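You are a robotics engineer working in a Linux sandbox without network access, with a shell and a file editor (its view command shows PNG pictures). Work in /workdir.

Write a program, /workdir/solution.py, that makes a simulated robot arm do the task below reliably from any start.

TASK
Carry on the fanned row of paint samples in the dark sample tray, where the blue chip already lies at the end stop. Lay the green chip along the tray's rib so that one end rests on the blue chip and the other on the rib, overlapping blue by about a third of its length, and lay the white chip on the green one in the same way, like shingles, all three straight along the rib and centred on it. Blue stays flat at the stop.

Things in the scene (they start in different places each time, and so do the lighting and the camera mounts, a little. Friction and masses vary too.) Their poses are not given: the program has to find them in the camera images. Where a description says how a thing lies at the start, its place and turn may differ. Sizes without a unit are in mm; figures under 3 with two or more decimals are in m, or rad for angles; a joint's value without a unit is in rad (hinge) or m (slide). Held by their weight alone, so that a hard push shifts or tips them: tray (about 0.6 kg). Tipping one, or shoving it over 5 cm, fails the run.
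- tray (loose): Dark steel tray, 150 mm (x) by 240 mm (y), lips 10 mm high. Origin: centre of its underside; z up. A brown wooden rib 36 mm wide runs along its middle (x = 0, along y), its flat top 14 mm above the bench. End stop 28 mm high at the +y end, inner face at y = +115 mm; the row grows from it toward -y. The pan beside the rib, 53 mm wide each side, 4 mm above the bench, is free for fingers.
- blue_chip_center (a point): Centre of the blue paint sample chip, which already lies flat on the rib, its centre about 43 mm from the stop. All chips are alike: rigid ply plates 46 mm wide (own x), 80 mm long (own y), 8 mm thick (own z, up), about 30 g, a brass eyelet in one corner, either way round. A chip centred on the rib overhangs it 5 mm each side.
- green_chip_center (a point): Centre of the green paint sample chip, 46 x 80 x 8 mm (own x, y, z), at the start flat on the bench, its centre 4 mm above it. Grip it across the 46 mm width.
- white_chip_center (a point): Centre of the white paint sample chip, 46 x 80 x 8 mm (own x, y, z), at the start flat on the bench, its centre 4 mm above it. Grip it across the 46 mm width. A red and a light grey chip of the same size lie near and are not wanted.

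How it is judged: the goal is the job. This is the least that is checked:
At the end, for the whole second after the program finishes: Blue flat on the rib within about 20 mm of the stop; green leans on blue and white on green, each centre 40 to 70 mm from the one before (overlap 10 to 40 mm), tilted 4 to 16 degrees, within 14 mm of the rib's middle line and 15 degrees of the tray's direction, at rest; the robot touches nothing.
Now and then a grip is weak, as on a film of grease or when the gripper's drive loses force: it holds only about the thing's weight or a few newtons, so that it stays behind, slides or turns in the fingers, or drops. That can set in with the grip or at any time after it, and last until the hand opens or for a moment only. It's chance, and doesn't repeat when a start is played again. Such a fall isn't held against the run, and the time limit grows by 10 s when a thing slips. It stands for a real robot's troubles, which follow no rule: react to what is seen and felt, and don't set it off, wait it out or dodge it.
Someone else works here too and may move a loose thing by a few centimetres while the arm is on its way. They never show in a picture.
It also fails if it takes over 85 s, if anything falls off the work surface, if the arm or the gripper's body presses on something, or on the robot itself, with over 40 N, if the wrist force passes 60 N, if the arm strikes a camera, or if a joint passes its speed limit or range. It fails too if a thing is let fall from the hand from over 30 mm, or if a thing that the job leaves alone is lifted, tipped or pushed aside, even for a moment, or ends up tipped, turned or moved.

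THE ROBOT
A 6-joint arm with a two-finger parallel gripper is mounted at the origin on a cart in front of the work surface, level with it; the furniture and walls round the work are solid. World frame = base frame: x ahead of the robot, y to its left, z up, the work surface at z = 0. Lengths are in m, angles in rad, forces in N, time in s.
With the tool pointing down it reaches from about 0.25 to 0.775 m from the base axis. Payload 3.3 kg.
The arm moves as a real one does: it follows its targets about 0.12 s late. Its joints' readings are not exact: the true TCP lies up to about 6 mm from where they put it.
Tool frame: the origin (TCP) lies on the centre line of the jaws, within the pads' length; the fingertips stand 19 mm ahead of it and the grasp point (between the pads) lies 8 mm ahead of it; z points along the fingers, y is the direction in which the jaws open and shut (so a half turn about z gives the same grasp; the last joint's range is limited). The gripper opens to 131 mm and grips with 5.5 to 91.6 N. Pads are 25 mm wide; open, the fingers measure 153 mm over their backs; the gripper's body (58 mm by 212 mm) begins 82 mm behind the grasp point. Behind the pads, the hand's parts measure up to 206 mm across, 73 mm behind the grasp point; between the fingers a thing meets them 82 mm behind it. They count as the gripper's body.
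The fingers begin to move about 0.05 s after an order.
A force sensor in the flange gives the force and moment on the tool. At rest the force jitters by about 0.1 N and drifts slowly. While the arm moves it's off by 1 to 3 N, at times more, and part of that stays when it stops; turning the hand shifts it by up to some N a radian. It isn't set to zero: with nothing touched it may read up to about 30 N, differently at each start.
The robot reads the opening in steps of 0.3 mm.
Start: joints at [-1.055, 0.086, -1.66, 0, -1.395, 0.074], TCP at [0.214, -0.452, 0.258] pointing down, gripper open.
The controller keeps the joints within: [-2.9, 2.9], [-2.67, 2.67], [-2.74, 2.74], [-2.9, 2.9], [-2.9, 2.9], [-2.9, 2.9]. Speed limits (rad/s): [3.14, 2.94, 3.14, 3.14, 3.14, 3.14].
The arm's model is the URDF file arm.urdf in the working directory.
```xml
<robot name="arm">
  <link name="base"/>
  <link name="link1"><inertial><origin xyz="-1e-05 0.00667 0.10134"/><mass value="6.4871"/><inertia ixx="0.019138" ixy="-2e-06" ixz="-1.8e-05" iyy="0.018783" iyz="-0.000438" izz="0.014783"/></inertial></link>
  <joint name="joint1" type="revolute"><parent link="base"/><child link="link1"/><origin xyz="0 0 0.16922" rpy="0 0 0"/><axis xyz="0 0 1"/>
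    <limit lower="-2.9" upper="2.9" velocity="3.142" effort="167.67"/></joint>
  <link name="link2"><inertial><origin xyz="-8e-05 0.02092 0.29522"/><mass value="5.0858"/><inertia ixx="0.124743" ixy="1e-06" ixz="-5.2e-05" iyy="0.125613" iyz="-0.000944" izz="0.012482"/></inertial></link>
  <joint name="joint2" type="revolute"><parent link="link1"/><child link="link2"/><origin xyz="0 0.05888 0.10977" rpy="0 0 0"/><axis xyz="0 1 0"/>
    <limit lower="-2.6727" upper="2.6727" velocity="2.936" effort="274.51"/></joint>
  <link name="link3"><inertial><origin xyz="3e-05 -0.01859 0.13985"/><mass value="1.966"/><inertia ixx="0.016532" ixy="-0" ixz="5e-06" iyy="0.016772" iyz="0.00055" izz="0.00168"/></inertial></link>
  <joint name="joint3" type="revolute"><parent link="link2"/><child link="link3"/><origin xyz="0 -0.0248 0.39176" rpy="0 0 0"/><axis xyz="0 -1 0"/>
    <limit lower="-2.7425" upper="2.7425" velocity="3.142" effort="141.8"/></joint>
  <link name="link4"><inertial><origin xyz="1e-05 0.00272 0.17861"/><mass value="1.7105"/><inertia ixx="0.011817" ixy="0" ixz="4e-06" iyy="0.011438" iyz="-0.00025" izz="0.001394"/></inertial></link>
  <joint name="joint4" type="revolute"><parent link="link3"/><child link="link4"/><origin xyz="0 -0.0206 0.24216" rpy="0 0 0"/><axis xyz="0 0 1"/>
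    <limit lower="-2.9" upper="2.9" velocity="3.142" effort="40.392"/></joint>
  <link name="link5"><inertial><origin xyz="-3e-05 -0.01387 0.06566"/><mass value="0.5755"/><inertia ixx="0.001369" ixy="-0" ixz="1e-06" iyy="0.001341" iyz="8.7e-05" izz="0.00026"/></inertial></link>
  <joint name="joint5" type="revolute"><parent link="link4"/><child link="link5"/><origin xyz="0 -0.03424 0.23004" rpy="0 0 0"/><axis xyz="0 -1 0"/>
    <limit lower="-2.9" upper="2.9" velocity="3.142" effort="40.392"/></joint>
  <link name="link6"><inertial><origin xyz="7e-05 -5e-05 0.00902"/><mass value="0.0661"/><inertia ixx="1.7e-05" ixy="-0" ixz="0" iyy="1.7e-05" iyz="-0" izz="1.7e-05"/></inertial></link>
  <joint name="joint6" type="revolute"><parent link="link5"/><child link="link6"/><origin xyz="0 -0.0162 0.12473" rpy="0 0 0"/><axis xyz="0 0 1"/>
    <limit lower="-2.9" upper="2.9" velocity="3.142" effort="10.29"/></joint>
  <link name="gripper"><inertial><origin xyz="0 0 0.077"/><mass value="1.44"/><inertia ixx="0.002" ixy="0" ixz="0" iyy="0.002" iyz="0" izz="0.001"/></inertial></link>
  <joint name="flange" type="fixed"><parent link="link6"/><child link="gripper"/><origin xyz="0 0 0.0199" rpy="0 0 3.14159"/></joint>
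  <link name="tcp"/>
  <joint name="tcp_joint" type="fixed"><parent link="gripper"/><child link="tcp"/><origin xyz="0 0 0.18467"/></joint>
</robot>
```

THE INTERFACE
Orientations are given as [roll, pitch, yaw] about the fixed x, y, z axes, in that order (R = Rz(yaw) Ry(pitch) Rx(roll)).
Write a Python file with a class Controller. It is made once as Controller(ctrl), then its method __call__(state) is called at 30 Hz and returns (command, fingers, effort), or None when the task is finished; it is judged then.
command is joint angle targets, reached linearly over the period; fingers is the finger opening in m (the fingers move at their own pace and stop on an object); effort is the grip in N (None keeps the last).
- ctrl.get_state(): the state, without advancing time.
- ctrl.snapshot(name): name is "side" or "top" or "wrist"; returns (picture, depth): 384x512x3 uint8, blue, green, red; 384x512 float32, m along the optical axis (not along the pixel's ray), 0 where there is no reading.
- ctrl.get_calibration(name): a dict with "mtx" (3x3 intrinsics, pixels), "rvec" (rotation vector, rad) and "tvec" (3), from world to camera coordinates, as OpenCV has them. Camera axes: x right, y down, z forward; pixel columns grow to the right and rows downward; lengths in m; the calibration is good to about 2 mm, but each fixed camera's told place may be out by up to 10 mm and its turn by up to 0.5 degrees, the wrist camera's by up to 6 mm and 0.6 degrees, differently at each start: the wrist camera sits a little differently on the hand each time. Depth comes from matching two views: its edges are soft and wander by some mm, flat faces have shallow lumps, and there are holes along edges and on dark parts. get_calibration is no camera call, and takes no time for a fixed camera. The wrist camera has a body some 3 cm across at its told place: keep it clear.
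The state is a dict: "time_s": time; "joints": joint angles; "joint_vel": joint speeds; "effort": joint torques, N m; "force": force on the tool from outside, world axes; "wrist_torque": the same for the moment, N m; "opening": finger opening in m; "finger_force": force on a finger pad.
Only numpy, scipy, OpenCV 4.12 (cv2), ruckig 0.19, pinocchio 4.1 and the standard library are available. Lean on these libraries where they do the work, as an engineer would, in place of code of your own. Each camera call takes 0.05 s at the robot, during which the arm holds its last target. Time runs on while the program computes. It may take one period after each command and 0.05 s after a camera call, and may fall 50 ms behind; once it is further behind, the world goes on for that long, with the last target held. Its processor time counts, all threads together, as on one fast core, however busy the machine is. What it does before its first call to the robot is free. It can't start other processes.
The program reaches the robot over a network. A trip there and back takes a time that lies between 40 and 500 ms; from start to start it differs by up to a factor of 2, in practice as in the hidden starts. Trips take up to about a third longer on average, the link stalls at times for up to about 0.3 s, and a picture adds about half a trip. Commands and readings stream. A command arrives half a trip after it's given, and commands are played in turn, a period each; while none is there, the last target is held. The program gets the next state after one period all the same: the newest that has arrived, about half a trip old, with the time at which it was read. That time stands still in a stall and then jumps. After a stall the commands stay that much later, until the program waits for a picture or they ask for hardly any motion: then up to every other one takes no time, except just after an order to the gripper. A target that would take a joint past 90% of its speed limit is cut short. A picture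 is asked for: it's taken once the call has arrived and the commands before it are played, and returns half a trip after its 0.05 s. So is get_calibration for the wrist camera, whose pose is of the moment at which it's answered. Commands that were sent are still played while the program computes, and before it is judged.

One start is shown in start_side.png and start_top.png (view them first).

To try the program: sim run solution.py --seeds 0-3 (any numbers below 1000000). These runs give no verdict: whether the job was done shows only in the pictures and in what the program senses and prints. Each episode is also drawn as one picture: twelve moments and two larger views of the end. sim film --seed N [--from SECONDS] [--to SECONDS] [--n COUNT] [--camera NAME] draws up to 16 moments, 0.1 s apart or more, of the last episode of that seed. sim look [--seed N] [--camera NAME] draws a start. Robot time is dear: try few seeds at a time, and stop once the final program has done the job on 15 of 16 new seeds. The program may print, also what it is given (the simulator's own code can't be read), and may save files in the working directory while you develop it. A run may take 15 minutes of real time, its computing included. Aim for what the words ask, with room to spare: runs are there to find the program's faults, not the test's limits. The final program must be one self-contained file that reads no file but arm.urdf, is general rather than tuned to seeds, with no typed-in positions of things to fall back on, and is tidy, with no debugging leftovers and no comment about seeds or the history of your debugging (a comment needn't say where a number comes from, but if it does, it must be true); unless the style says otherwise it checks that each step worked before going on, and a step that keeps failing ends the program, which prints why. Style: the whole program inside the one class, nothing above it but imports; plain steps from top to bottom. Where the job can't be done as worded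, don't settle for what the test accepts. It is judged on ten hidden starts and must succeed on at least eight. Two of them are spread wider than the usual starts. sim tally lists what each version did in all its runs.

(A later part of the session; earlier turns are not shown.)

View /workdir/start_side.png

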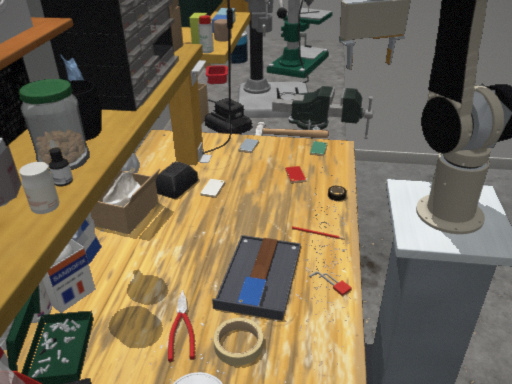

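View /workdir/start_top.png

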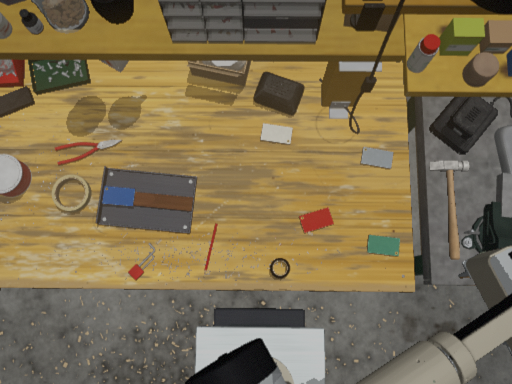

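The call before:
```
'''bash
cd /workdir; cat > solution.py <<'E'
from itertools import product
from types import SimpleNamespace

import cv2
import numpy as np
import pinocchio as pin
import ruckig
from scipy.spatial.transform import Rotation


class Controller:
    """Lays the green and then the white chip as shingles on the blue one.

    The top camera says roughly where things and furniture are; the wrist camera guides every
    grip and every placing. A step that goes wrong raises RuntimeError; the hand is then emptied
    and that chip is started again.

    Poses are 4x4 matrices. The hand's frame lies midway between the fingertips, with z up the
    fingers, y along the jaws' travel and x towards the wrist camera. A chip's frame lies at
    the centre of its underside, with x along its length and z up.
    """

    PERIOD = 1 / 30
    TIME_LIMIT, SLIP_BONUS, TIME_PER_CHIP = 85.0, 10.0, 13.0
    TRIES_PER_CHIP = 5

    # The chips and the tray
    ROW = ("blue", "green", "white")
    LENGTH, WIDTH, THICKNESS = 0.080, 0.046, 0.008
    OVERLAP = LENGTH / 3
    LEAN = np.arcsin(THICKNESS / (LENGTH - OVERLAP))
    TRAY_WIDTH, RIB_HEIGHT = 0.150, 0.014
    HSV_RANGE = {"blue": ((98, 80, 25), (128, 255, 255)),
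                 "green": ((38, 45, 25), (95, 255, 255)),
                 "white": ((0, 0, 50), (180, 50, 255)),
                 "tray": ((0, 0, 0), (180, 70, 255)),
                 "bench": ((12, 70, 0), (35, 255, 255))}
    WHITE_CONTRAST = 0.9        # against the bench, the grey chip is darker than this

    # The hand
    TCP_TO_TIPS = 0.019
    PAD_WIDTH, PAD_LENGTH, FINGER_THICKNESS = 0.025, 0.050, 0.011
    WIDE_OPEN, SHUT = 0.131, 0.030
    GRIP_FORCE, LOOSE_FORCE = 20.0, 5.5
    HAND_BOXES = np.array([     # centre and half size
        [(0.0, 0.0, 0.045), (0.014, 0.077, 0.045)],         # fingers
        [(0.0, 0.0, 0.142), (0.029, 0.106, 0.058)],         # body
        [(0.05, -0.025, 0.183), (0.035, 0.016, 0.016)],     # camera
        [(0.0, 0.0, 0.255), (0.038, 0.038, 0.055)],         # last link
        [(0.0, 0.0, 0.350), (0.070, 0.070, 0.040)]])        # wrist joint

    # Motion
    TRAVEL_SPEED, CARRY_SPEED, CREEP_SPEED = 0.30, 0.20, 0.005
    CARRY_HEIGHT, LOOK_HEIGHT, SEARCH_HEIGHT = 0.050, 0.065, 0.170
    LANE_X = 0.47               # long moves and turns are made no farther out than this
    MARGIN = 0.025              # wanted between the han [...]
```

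View /tmp/m2.png

View /tmp/m.png

```text
Traceback (most recent call last):
  File "/workdir/replay.py", line 17, in <module>
    S,L,f,c=load(sys.argv[1]); print(len(c.furniture),c.find_clear_spot())
            ~~~~^^^^^^^^^^^^^
  File "/workdir/replay.py", line 14, in load
    c.overview=c.survey(C.ROW); c.furniture=c.find_furniture(c.overview); c.rib=c.find_rib_roughly(c.overview,c.last_seen['blue'])
               ~~~~~~~~^^^^^^^
  File "/workdir/solution.py", line 146, in survey
    found = {colour: self.find_chip(view, colour) for colour in colours}
                     ~~~~~~~~~~~~~~^^^^^^^^^^^^^^
  File "/workdir/solution.py", line 435, in find_chip
    for core in self.flat_patches(view, painted):
                ~~~~~~~~~~~~~~~~~^^^^^^^^^^^^^^^
  File "/workdir/solution.py", line 464, in flat_patches
    short, long = sorted(cv2.minAreaRect(points[:, :2])[1])
                         ~~~~~~~~~~~~~~~^^^^^^^^^^^^^^^
cv2.error: OpenCV(4.12.0) /io/opencv/modules/imgproc/src/convhull.cpp:143: error: (-215:Assertion failed) total >= 0 && (depth == CV_32F || depth == CV_32S) in function 'convexHull'

Traceback (most recent call last):
  File "/workdir/a6.py", line 2, in <module>
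    S,L,f,c=load('data/run_15958_786.pkl')
            ~~~~^^^^^^^^^^^^^^^^^^^^^^^^^^
  File "/workdir/replay.py", line 14, in load
    c.overview=c.survey(C.ROW); c.furniture=c.find_furniture(c.overview); c.rib=c.find_rib_roughly(c.overview,c.last_seen['blue'])
               ~~~~~~~~^^^^^^^
  File "/workdir/solution.py", line 146, in survey
    found = {colour: self.find_chip(view, colour) for colour in colours}
                     ~~~~~~~~~~~~~~^^^^^^^^^^^^^^
  File "/workdir/solution.py", line 435, in find_chip
    for core in self.flat_patches(view, painted):
                ~~~~~~~~~~~~~~~~~^^^^^^^^^^^^^^^
  File "/workdir/solution.py", line 464, in flat_patches
    short, long = sorted(cv2.minAreaRect(points[:, :2])[1])
                         ~~~~~~~~~~~~~~~^^^^^^^^^^^^^^^
cv2.error: OpenCV(4.12.0) /io/opencv/modules/imgproc/src/convhull.cpp:143: error: (-215:Assertion failed) total >= 0 && (depth == CV_32F || depth == CV_32S) in function 'convexHull'
```

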